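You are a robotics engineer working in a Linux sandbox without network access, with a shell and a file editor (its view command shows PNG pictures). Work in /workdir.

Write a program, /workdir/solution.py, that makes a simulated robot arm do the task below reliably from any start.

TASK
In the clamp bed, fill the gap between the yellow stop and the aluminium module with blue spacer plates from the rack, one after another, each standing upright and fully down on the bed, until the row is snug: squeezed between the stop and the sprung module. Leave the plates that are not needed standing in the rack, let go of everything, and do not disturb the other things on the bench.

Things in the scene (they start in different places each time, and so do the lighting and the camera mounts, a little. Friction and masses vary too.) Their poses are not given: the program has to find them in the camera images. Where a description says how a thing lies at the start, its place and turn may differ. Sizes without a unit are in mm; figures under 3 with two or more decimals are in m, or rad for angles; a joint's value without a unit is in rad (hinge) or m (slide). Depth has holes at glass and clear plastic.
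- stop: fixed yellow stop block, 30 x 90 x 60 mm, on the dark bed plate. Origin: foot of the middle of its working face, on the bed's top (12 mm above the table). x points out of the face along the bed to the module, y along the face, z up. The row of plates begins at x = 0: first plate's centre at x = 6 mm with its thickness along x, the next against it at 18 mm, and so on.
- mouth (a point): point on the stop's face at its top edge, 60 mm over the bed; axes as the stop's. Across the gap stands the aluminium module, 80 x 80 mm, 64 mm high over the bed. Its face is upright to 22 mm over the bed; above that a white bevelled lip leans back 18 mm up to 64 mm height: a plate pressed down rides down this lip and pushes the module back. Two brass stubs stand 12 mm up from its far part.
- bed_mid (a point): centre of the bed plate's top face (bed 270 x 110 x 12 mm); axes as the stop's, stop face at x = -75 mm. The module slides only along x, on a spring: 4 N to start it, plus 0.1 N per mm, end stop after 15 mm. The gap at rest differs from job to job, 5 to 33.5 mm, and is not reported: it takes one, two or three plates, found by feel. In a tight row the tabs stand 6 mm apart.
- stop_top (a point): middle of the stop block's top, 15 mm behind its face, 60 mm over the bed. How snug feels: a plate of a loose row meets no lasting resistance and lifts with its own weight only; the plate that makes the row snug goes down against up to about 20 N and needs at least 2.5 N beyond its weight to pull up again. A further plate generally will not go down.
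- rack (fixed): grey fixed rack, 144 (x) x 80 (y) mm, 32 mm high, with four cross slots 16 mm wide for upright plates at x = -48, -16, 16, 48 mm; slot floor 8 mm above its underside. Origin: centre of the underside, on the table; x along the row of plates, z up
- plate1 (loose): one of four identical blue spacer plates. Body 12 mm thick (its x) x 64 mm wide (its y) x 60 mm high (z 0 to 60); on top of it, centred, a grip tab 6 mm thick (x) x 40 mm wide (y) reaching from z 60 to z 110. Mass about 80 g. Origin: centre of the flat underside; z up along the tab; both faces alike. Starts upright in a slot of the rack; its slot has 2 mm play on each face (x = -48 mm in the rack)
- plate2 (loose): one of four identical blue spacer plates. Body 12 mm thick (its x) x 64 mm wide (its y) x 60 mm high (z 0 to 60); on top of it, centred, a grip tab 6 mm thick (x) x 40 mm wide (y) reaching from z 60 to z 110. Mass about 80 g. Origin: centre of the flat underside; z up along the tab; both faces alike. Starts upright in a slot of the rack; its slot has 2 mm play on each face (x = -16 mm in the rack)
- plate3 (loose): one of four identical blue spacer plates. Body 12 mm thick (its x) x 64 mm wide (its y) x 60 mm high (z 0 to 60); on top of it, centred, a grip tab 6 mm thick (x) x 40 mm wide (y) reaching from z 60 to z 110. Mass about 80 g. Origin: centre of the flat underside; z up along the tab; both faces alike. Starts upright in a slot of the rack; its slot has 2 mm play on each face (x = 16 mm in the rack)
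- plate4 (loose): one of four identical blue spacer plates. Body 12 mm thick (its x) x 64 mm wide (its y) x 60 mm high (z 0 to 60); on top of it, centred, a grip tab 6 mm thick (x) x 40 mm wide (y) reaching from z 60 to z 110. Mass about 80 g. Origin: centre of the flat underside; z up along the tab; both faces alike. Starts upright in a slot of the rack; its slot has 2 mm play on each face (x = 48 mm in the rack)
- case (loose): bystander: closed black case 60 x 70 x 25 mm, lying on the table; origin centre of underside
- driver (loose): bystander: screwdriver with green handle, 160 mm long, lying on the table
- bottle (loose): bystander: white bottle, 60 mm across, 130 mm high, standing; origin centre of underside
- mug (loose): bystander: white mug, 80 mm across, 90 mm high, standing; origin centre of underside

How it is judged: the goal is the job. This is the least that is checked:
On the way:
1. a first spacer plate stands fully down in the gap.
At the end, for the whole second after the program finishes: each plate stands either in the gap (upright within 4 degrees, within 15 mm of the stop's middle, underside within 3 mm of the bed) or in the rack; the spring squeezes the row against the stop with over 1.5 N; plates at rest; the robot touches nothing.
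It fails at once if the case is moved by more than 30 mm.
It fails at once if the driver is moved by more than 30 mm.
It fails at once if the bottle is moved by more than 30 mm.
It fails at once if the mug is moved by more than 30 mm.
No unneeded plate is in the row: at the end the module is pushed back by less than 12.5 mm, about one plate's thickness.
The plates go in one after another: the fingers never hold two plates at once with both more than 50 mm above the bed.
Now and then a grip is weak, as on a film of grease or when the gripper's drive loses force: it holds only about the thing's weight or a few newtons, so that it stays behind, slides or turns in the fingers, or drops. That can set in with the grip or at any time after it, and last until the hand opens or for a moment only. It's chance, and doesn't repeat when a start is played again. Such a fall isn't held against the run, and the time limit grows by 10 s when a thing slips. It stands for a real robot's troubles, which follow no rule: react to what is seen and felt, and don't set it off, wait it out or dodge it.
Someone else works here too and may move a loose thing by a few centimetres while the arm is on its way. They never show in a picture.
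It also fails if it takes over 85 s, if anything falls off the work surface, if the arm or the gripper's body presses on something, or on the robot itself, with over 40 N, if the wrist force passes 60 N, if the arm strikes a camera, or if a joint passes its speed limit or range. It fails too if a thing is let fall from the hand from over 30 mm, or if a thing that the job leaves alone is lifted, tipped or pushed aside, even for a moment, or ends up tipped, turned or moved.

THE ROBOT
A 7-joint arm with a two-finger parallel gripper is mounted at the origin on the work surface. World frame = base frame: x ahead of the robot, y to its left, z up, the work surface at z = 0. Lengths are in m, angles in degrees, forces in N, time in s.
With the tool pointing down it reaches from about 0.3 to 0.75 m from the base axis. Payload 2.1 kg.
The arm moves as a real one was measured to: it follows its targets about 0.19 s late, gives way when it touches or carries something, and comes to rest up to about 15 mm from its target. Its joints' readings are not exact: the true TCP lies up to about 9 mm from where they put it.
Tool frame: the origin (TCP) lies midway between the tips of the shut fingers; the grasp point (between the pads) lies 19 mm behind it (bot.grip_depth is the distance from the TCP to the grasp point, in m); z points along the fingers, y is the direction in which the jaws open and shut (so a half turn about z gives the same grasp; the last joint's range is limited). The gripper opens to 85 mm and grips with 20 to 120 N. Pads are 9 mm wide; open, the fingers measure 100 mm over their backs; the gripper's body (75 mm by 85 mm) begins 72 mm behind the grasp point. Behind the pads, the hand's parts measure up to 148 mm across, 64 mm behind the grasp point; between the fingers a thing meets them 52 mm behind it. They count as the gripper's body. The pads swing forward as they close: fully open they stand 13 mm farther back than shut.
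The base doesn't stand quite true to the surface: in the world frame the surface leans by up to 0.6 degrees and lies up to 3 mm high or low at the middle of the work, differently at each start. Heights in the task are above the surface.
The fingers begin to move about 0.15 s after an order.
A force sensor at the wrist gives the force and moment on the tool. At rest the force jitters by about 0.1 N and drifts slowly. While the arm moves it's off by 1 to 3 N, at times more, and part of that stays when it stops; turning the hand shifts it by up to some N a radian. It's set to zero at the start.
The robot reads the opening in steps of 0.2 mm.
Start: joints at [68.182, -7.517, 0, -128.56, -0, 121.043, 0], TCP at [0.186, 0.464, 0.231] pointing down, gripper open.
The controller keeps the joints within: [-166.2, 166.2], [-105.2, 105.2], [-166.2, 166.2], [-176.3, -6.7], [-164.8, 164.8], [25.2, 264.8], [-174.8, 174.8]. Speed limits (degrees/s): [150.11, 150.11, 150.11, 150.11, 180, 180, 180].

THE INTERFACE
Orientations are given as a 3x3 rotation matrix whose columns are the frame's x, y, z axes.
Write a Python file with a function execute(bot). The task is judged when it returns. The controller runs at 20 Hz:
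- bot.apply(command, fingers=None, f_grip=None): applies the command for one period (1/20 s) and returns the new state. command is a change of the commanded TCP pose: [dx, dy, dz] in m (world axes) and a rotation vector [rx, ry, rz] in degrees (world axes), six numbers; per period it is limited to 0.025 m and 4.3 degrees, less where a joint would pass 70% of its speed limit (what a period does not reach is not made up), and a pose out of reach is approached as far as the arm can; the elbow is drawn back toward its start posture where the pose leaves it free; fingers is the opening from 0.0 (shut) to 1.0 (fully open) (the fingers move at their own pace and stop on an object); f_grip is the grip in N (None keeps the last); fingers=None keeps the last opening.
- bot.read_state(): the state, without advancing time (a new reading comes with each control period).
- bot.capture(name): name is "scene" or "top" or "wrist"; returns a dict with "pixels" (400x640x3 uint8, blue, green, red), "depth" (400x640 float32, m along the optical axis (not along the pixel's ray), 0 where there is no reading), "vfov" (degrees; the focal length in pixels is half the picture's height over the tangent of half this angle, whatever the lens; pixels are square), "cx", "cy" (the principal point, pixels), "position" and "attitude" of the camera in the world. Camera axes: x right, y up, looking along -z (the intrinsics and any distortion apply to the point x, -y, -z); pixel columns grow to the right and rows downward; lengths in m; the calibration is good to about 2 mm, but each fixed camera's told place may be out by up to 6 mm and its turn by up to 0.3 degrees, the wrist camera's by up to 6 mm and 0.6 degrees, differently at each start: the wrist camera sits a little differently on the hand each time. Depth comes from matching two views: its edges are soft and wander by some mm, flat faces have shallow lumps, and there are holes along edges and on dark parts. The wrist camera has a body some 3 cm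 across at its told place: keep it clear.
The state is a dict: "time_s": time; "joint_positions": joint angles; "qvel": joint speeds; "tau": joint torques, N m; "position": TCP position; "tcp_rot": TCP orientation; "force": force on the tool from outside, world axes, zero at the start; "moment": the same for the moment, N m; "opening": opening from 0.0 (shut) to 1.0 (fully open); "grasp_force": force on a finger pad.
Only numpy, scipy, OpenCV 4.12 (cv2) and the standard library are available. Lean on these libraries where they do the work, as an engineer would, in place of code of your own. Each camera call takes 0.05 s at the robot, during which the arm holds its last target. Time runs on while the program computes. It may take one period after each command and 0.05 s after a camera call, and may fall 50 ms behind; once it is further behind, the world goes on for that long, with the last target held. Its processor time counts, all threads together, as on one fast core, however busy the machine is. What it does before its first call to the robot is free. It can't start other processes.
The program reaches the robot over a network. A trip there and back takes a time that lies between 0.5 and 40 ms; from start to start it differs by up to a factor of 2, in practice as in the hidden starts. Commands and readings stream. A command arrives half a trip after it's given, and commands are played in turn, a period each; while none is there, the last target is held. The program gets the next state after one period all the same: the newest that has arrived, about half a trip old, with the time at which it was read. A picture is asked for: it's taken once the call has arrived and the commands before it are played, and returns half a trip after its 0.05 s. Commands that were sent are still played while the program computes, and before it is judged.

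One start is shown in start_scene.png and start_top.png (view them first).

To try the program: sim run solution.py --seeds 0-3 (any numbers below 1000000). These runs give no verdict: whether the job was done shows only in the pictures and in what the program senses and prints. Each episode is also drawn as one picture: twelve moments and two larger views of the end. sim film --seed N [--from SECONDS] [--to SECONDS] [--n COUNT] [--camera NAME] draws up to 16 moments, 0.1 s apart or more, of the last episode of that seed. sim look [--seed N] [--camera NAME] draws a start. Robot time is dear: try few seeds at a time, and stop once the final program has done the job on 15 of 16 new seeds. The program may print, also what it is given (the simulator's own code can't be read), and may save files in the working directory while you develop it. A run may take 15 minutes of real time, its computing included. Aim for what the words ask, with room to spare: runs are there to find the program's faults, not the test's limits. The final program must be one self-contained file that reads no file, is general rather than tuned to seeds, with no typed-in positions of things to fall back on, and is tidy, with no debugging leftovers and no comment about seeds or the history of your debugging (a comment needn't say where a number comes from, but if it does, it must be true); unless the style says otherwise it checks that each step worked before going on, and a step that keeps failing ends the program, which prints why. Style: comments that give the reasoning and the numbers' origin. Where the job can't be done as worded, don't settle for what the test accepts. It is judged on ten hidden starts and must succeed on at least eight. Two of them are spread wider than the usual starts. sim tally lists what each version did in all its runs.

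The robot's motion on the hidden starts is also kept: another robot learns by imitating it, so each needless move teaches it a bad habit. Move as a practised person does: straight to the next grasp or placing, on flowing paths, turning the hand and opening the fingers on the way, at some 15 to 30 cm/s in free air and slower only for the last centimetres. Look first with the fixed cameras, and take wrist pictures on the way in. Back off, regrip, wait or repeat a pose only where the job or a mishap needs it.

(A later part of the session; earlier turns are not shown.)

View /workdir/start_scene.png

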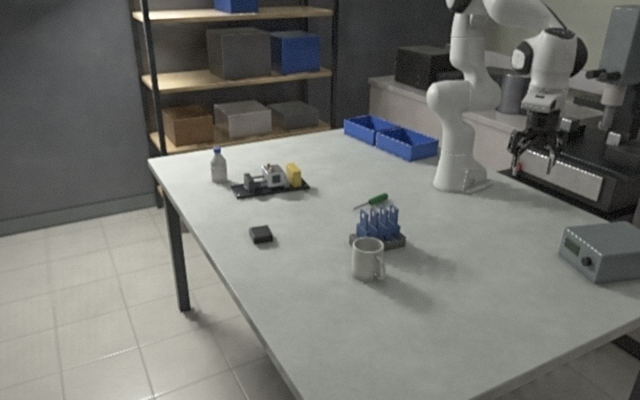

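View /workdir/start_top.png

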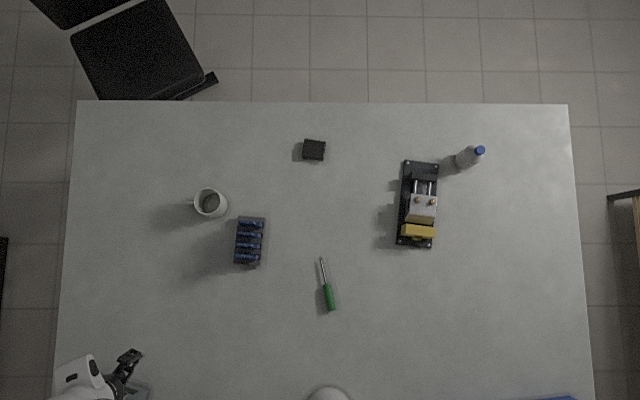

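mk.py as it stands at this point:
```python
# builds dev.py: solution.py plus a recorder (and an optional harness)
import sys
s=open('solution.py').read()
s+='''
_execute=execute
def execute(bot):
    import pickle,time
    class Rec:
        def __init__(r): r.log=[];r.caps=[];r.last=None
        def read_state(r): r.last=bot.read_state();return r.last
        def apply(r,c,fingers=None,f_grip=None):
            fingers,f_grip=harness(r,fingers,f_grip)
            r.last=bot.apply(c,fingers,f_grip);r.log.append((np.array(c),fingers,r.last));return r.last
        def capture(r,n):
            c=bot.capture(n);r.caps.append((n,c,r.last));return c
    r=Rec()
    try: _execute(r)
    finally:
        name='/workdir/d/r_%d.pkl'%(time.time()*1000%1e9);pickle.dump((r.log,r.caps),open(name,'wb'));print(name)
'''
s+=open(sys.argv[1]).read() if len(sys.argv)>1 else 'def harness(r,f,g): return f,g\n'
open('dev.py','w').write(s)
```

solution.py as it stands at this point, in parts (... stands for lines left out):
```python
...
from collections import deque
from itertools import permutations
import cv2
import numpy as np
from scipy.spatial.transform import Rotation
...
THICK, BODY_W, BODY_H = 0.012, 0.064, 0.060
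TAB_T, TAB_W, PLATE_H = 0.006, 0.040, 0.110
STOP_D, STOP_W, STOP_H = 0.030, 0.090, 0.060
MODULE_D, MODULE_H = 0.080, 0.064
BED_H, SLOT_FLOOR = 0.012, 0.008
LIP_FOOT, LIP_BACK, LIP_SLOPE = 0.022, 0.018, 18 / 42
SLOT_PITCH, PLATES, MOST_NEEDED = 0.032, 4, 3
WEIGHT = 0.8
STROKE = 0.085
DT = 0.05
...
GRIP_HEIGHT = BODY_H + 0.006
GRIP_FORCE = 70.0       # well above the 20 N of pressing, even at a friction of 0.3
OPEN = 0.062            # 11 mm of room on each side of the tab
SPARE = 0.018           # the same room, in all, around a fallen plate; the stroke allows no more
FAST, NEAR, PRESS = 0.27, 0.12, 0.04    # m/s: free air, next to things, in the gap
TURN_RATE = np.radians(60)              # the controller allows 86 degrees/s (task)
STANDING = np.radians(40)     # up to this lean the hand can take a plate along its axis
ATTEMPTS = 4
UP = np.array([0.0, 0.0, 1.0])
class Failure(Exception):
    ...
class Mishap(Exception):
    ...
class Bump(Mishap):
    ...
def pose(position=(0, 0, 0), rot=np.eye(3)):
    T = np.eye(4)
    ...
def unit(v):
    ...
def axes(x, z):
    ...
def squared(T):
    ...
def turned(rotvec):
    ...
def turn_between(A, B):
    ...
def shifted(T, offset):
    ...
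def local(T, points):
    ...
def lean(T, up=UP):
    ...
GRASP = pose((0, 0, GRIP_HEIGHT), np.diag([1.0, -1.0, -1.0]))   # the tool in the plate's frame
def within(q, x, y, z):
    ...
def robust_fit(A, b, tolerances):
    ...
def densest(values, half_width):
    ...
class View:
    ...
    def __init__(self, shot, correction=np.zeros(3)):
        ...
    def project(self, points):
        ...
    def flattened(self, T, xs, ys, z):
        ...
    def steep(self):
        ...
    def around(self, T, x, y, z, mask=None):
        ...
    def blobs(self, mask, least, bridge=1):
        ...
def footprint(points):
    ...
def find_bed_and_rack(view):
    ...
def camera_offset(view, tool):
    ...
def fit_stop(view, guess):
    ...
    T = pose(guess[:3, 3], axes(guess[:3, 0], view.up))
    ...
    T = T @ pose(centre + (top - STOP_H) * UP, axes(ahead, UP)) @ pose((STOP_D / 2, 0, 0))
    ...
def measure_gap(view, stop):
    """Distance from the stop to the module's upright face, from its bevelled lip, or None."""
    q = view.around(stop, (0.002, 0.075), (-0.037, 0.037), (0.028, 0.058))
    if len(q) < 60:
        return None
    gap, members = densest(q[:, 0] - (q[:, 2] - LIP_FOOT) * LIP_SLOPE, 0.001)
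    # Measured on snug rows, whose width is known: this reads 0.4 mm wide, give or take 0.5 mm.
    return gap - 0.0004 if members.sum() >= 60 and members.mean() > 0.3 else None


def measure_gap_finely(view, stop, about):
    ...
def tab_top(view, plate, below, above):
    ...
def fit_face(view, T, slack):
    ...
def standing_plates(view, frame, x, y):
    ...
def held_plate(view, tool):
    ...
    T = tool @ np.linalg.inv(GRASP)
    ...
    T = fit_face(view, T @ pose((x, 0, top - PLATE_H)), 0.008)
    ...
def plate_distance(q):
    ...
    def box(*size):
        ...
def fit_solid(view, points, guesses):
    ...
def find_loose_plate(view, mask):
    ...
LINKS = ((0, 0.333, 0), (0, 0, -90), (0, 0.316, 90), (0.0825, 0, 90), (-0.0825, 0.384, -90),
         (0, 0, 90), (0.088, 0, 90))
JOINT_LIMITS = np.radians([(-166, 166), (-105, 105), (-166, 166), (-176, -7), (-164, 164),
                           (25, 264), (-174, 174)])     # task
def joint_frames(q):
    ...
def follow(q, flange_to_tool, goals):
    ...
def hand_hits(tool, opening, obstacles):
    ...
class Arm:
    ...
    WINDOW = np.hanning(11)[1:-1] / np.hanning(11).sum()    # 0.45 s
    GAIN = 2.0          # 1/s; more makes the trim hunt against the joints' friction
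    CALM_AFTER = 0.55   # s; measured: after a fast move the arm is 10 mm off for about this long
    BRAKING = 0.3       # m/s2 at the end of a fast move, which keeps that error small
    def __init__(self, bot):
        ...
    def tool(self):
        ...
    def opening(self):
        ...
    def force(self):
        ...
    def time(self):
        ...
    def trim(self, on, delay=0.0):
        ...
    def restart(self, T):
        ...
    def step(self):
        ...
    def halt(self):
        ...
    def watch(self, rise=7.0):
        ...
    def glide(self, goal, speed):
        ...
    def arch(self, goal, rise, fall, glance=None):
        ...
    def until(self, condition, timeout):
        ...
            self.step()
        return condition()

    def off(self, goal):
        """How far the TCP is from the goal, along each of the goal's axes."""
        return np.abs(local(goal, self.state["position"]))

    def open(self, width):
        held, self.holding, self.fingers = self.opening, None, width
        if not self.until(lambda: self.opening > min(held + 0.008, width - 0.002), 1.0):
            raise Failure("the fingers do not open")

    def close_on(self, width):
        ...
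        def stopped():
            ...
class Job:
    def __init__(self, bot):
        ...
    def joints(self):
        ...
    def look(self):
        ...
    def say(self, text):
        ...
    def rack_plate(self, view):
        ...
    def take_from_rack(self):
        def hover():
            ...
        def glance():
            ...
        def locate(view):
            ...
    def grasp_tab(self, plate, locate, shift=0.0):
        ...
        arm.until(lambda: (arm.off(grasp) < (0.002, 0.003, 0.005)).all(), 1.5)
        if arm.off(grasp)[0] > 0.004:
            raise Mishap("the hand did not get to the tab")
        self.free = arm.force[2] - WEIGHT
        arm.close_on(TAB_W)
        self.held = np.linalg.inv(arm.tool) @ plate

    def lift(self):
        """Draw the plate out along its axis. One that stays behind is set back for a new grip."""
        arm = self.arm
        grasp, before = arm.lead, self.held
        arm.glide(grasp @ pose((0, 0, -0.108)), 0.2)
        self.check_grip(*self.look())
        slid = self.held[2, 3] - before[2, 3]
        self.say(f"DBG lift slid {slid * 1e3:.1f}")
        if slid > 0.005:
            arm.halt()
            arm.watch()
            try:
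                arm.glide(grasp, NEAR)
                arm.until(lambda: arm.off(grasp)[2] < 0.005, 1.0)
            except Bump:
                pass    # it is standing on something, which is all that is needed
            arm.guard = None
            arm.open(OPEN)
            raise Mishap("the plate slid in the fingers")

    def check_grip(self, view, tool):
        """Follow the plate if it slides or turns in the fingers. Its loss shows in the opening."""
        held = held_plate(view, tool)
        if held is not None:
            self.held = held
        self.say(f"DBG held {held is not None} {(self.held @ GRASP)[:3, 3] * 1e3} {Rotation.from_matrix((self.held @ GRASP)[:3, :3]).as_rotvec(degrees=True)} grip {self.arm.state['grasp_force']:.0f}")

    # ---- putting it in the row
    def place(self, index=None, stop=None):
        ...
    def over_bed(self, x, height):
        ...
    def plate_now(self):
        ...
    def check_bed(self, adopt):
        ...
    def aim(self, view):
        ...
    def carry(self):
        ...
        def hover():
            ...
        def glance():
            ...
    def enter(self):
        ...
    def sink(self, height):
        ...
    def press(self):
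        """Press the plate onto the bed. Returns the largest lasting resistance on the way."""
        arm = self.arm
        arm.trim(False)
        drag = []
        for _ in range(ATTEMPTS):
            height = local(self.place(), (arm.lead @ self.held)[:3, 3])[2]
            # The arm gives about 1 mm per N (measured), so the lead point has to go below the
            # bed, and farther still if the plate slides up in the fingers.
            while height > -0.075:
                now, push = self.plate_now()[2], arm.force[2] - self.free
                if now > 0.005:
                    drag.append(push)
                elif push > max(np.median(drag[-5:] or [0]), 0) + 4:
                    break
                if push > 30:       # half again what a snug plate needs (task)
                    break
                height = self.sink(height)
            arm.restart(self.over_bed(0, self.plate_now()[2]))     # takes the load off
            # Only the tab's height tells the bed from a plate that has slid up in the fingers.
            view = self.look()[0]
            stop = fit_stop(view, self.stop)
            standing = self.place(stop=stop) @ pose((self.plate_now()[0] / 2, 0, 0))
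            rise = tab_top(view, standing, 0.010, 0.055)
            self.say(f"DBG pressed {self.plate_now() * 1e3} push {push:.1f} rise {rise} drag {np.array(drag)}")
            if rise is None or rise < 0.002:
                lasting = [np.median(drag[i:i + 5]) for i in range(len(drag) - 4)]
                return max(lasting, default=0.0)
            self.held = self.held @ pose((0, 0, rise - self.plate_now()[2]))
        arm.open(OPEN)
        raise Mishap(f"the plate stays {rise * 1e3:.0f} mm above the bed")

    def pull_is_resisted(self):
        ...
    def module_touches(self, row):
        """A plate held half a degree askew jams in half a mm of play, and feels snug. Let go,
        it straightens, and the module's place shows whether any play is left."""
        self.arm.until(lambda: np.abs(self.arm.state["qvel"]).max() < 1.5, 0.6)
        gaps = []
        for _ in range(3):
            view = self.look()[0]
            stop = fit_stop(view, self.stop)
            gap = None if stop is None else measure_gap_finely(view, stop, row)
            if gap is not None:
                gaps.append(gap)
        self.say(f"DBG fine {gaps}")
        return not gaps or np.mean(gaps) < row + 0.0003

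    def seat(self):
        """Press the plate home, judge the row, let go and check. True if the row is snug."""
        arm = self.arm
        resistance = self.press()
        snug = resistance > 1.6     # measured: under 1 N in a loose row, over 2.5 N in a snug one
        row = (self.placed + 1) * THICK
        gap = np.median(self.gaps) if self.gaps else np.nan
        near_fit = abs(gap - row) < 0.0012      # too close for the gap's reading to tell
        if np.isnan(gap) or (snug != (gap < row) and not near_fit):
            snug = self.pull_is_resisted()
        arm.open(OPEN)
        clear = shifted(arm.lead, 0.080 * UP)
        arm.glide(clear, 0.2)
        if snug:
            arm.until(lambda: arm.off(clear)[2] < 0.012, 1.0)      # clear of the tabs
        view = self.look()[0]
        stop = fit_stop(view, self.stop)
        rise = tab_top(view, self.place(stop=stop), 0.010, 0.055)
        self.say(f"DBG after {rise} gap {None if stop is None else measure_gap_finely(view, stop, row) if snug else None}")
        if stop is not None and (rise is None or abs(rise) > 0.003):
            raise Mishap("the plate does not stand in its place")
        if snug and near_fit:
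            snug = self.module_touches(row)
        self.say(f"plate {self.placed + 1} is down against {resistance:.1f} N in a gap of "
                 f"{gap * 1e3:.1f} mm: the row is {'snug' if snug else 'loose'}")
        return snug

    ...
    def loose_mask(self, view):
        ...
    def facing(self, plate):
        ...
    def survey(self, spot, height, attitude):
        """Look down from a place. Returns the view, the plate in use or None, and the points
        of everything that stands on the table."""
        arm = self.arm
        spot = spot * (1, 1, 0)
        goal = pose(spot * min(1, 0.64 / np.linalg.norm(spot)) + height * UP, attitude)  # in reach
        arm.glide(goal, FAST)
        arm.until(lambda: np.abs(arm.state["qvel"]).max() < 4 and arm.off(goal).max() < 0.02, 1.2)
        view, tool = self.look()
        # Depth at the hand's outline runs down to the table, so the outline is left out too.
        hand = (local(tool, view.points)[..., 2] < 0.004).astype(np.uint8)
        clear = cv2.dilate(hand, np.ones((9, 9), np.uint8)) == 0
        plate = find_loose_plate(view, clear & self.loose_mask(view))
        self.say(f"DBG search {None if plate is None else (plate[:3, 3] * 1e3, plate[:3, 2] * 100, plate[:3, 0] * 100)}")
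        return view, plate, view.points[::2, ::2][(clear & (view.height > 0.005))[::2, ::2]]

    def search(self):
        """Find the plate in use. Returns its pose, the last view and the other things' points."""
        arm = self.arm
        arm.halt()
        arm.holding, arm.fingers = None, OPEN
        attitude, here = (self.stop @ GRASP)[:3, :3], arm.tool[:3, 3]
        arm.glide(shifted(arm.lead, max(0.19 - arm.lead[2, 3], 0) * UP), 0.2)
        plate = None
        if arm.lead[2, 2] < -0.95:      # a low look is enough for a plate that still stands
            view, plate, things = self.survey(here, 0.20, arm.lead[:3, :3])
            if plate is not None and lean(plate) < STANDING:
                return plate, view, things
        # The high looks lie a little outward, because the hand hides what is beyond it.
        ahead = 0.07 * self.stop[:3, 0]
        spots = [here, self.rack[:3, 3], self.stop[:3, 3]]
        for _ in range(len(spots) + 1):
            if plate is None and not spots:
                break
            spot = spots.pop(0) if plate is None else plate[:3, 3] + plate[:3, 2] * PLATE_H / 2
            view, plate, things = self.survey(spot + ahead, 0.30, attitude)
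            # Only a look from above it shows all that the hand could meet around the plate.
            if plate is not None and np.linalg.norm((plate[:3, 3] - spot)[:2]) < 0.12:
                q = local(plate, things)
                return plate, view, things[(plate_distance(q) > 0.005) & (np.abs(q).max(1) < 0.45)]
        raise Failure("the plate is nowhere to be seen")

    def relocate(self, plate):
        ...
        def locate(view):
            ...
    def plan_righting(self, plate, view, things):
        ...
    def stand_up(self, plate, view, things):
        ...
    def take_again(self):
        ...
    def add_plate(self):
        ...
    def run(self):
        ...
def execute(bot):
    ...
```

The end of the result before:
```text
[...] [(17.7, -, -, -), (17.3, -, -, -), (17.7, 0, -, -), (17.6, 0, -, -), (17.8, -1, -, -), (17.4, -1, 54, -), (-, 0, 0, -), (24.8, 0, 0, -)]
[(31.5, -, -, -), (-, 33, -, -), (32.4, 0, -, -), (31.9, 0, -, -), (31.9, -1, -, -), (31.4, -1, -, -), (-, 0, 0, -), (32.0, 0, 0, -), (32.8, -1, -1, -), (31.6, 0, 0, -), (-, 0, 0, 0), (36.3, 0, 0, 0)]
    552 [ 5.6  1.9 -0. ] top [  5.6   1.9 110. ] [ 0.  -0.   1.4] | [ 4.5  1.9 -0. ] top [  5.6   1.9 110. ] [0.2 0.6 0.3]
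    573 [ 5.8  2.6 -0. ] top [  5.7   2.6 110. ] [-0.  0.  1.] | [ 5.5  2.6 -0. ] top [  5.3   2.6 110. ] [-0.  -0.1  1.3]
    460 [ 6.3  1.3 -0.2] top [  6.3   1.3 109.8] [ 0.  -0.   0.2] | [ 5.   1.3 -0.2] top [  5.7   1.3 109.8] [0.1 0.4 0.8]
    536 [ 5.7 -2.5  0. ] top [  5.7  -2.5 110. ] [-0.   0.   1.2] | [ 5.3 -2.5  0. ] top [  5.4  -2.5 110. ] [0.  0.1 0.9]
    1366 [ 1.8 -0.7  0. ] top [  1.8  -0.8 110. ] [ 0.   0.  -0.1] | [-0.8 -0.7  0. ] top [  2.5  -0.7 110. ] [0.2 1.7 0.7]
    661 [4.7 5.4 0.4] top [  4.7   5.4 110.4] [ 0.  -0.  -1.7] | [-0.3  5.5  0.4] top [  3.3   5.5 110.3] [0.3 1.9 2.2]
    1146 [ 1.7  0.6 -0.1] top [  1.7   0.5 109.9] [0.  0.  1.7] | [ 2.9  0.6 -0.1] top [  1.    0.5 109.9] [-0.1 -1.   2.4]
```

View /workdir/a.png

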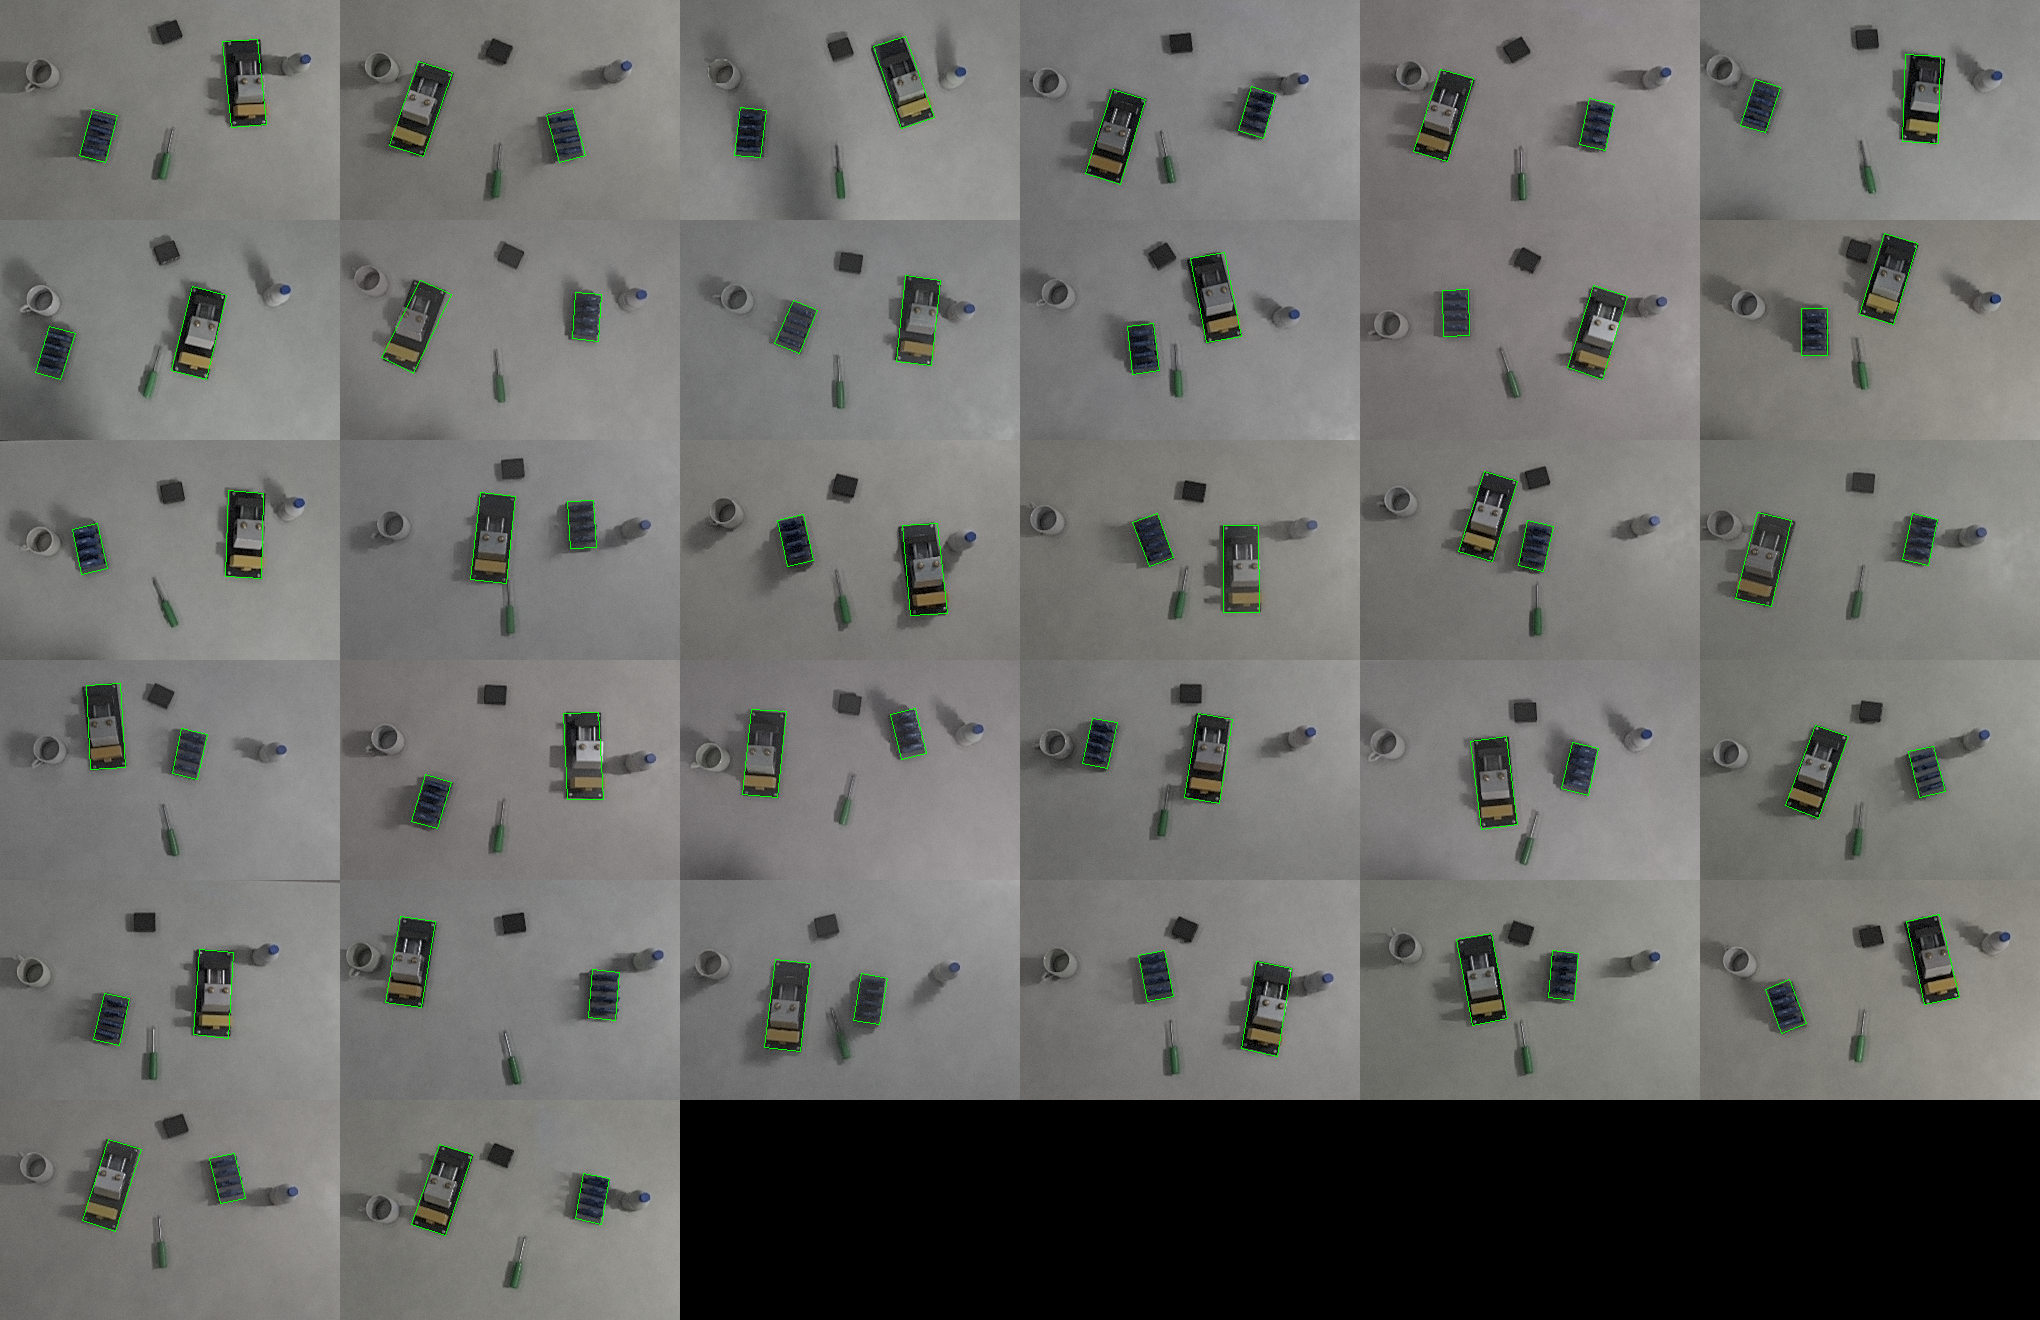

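```bash
cd /workdir; python3 - <<'E'
s=open('solution.py').read()
def rep(a,b):
    global s
    assert s.count(a)==1,a
    s=s.replace(a,b)
def between(a,b,new):
    global s
    i=s.index(a);j=s.index(b,i);s=s[:i]+new+s[j:]
rep("members.mean() > 0.3 else","members.mean() > 0.3 and gap > 0 else")
between("            view = self.look()[0]\n            stop = fit_stop(view, self.stop)\n            standing","        arm.open(OPEN)\n        raise Mishap(f\"the plate stays",'''            # With the fingertips on the shoulders, its top is 53 mm behind the TCP.
            view, tool = self.look()
            slid = tab_top(view, tool @ self.held, 0.012, self.held[2, 3] - PLATE_H + 0.058)
            self.held = self.held @ pose((0, 0, slid or 0))
            rise = local(self.place(stop=fit_stop(view, self.stop)), (tool @ self.held)[:3, 3])[2]
            self.say(f"DBG pressed {self.plate_now() * 1e3} push {push:.1f} slid {slid} rise {rise * 1e3:.1f} drag {np.array(drag)}")
            if rise < 0.002:
                lasting = [np.median(drag[i:i + 5]) for i in range(len(drag) - 4)]
                return max(lasting, default=0.0)
''')
rep("rise = tab_top(view, self.place(stop=stop), 0.010, 0.055)","rise = tab_top(view, self.place(stop=stop), 0.010, 0.010)")
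between("    def lift(self)","    def check_grip",'''    def lift(self):
        """Draw the plate out along its axis. One that stays behind is gripped anew."""
        arm = self.arm
        grasp, held = arm.lead, self.held
        for _ in range(2):
            # The picture comes when the arm has risen some 15 mm, with the plate still in its slot.
            arm.glide(grasp @ pose((0, 0, -0.108)), 0.2)
            self.check_grip(*self.look())
            self.say(f"DBG lift slid {(self.held[2, 3] - held[2, 3]) * 1e3:.1f} at {arm.off(grasp) * 1e3}")
            if self.held[2, 3] - held[2, 3] < 0.005:
                return
            self.say("the plate slides in the fingers; setting it back for a new grip")
            arm.restart(shifted(grasp, (arm.tool[2, 3] - grasp[2, 3]) * UP))
            arm.glide(grasp, NEAR)
            arm.watch(10.0)
            arm.until(lambda: arm.off(grasp)[2] < 0.007 and arm.state["qvel"].max() < 5, 1.0)
            arm.guard = None
            arm.open(OPEN)
            arm.close_on(TAB_W)
            self.held = held
        raise Mishap("the plate keeps sliding in the fingers")

''')
rep('''            self.say("the plate slides in the fingers; setting it back for a new grip")
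''','''            self.say("the plate slides in the fingers; setting it back for a new grip")
''')
rep('arm.state["qvel"].max() < 5, 1.0)','arm.still(5), 1.0)')
rep('np.abs(self.arm.state["qvel"]).max() < 1.5','self.arm.still(1.5)')
rep('np.abs(arm.state["qvel"]).max() < 4','arm.still(4)')
rep('''    def open(self, width):''','''    def still(self, degrees_per_second):
        return np.abs(self.state["qvel"]).max() < degrees_per_second

    def open(self, width):''')
rep('''        arm.holding, arm.fingers = None, OPEN
''','''        arm.open(OPEN)
''')
open('solution.py','w').write(s)
m=open('mk.py').read()
m=m[:m.index("s+=open(sys")]+'''if len(sys.argv)>1:
    s+=open('h.py').read()+"MODE=%r;K=%d\\n"%(sys.argv[1],int(sys.argv[2]));open('dev_%s.py'%sys.argv[1],'w').write(s)
else: open('dev.py','w').write(s+'def harness(r,f,g): return f,g\\n')
'''
open('mk.py','w').write(m)
E
cat > h.py <<'E'
def harness(r,f,g):
    # test only: make the K-th grip fail in a chosen way
    s=r.last
    if not hasattr(r,'k'): r.k=0;r.f=1;r.on=False;r.done=False;r.top=0
    if f==0 and r.f>0: r.k+=1;r.p=s['position'].copy();r.top=0
    r.f=f
    if r.on and f>0: r.on=False;r.done=True
    if r.k==K and f==0 and not r.done:
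        d=s['position']-r.p;h=np.linalg.norm(d[:2]);r.top=max(r.top,d[2])
        if {'stay':True,'lift':d[2]>.05,'early':h>.03,'mid':h>.1,'late':r.top>.1 and d[2]<.125 and h>.15,'mouth':r.top>.1 and d[2]<.075,'gap':r.top>.1 and d[2]<.05}[MODE]:
            if not r.on: r.n=0;print('INJECT',s['time_s'])
            r.on=True
        if r.on:
            r.n+=1
            if MODE=='stay': return (41/85 if s['position'][2]-r.p[2]<.043 else 0),g
            if r.n<=4: return 42/85,g
    return f,g
E
go(){ python3 mk.py $1 $2; sim run dev_$1.py --seeds $3 2>&1 | grep -v "slack\|entered\|drawn\|DBG held\|DBG stop\|printed" | cut -c1-170 > o_$1.txt; }
go stay 1 6; go lift 1 12; go mouth 2 10; go gap 1 3; tail -n 60 o_*.txt
```

```text
==> o_gap.txt <==
seed 3: ran (11.68 s)
  peaks (forces smoothed over 0.04 s; joint_speed as a share of its limit): {'wrist_N': 11.16, 'joint_speed': 0.24}
      4.0 s: DBG lift slid -0.4 at [ 1.7  1.9 16. ]
    INJECT 7.75
      9.2 s: DBG pressed [ 0.9  3.5 -0.3] push 9.8 slid 0.0004809114245659385 rise 0.3 drag [0.1 0.1 0.4 0.3 1.  1.2 1.  1.1 1.  3.2 4.8 5.6 6.3 6.2 6.6 6.4 6.6 6.3 6.8 4
     10.3 s: DBG after 0.00026670973857746694 gap 0.01175238095238095
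     10.3 s: plate 1 is down against 6.6 N in a gap of 8.3 mm: the row is snug
    /workdir/d/r_217724684.pkl
1 run

==> o_lift.txt <==
seed 12: ran (48.11 s, 0.06 s of it while the program computed)
  peaks (forces smoothed over 0.04 s; joint_speed as a share of its limit): {'wrist_N': 10.5, 'joint_speed': 0.62}
      3.9 s: DBG lift slid -0.8 at [ 0.3  3.1 15.5]
    INJECT 4.1
      4.5 s: the plate left the fingers
      5.1 s: DBG search (array([465.4, 379.1,  32.1]), array([28.7, 95.8, -0.3]), array([ 95.8, -28.7,   1.8]))
      6.6 s: DBG search (array([469.5, 380.6,  32.3]), array([30.2, 95.3, -0.3]), array([ 95.3, -30.2,   1.9]))
      6.6 s: DBG plan [[ 0.   1.   0.   0. ]
     [ 0.5 -0.   0.8  0. ]
     [ 0.8  0.  -0.5  0. ]
     [ 0.   0.   0.   1. ]] 0.012 [[-0.2  1.  -0.   0.4]
     [-1.  -0.2  0.   0.4]
     [ 0.   0.   1.  -0. ]
     [ 0.   0.   0.   1. ]]
      9.3 s: DBG relocate 0.94 [-5.8  0.4  1.5] [0.4 0.1 1.5]
     11.4 s: DBG at lying [-1.7 -0.7  0.2]
     16.0 s: DBG set down [ 2.9  0.  -1.2] [-0.1 -0.3 -0.1]
     19.1 s: DBG relocate 0.92 [-5.   2.6  2.8] [ 0.4  0.5 -1.5]
     21.2 s: DBG lift slid -0.8 at [ 9.6  1.4 19.2]
     26.3 s: DBG pressed [1.1 0.7 0.7] push 4.1 slid 4.766446641855937e-05 rise 0.1 drag [-0.2 -0.7 -1.4 -0.8 -0.6 -0.7 -0.9 -0.5  0.2  0.4  0.2  0.  -0.1 -0.9 -0.3 -0.2 
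     27.1 s: DBG after -3.837529278030716e-06 gap None
     27.1 s: plate 1 is down against 0.2 N in a gap of 29.7 mm: the row is loose
     31.2 s: DBG lift slid -0.8 at [ 2.5  1.8 15.5]
     35.9 s: DBG pressed [1.  0.5 0.7] push 4.8 slid 0.00011007134935453466 rise 0.3 drag [-0.1 -0.1 -0.3 -0.1 -0.  -0.7  0.   0.   0.  -0.4 -0.5 -0.4 -0.7 -0.7 -0.3 -0.5
     36.6 s: DBG after 4.483257949292052e-05 gap None
     36.6 s: plate 2 is down against 0.0 N in a gap of 29.6 mm: the row is loose
     40.7 s: DBG lift slid -0.7 at [ 3.2  2.1 15.3]
     45.6 s: DBG pressed [0.7 0.  0.5] push 16.6 slid 0.00010244775032054732 rise 0.3 drag [ 0.3  0.1 -0.2 -0.2  1.4  4.5  5.5  5.5  5.5  6.   5.6  5.7  6.   5.6  5.2  6.
     46.8 s: DBG after 5.765516172547003e-05 gap 0.03669236111111112
     46.8 s: plate 3 is down against 6.0 N in a gap of 29.7 mm: the row is snug
    /workdir/d/r_217554857.pkl
1 run

==> o_mouth.txt <==
seed 10: ran (32.01 s)
  peaks (forces smoothed over 0.04 s; joint_speed as a share of its limit): {'wrist_N': 5.32, 'joint_speed': 0.27}
      5.5 s: DBG lift slid -0.0 at [ 4.6  1.7 15.4]
     10.2 s: DBG pressed [ 0.3 -1.  -0. ] push 4.1 slid 0.00013188380628059715 rise 0.0 drag [-0.8 -0.4  0.1 -0.6 -0.7 -0.2 -0.5 -0.7 -0.8 -0.4 -0.  -0.7 -0.1 -0.6  0.  -
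     10.9 s: DBG after -0.0002063820879171785 gap None
     10.9 s: plate 1 is down against 0.0 N in a gap of 31.5 mm: the row is loose
     14.9 s: DBG lift slid 0.0 at [ 4.   1.6 16.5]
    INJECT 17.7083
     18.2 s: the plate left the fingers
     19.5 s: DBG search (array([572.1, 148.2,  16.3]), array([ -0.2,   0.4, 100. ]), array([ 97.9, -20.2,   0.3]))
     20.0 s: DBG relocate 0.89 [-0.5  2.  -0. ] [0.  0.  0.1]
     22.1 s: DBG pressed [-0.8 -0.4  0.6] push 6.7 slid 0.010169172572252125 rise 0.2 drag []
     22.8 s: DBG after -0.0037040688022572515 gap None
     22.8 s: the plate does not stand in its place
     23.9 s: DBG search (array([573.9, 154.5,  16.6]), array([ -0.2,   0.4, 100. ]), array([ 98. , -19.7,   0.2]))
     24.4 s: DBG relocate 0.88 [-0.5 -0.9 -0.4] [ 0.  -0.   1.3]
     26.1 s: DBG pressed [ 2.3 -1.7  0.1] push 9.5 slid 0.0010355876103530365 rise 0.1 drag []
     26.8 s: DBG after None gap None
     26.8 s: the plate does not stand in its place
     27.8 s: DBG search (array([577.6, 153.1,  16.3]), array([ -0.3,   0.4, 100. ]), array([ 97.6, -21.8,   0.3]))
     28.3 s: DBG relocate 0.84 [-1.3 -0.9  0.1] [ 0.   0.  -0.1]
     29.9 s: DBG pressed [ 5.7 -3.   0.2] push 4.2 slid 0.00036985571763963054 rise 0.1 drag []
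     30.6 s: DBG after None gap None
     30.6 s: the plate does not stand in its place
    Stopped: plate 2 failed 4 times
    /workdir/d/r_217680728.pkl
1 run

==> o_stay.txt <==
seed 6: ran (19.61 s, 0.17 s of it while the program computed)
  peaks (forces smoothed over 0.04 s; joint_speed as a share of its limit): {'wrist_N': 30.32, 'joint_speed': 0.19}
    INJECT 4.1
      5.0 s: DBG lift slid 21.2 at [ 5.7  2.2 17.2]
      5.0 s: the plate slides in the fingers; setting it back for a new grip
      5.5 s: the plate left the fingers
      6.7 s: DBG search (array([498.7, -92.9,  14.5]), array([ -0.4,   0.8, 100. ]), array([ 99.1, -13.4,   0.5]))
      7.3 s: DBG relocate 0.89 [-0.5 -0.4  0.4] [0.2 1.9 0.9]
      8.6 s: the fingers closed to 36 mm, not on the plate
     10.0 s: DBG search (array([498.4, -89.1,  15. ]), array([ -0.4,   0.7, 100. ]), array([ 99.3, -11.8,   0.5]))
     10.6 s: DBG relocate 0.91 [ 2.2 -2.6 -0.4] [0.  0.  0.3]
     12.5 s: DBG lift slid 0.7 at [ 2.1  0.6 15.3]
     17.1 s: DBG pressed [-0.7  3.3 -1.8] push 10.6 slid 0.0001268787556642642 rise -0.4 drag [-0.4 -0.1  0.  -0.6 -0.4 -0.5 -0.2 -0.2  0.4  5.4  5.5  5.7  6.   5.8  5.5 
     18.2 s: DBG after -0.0002321919822913382 gap 0.01114274193548386
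     18.2 s: plate 1 is down against 6.1 N in a gap of 7.1 mm: the row is snug
    /workdir/d/r_217398394.pkl
1 run
```

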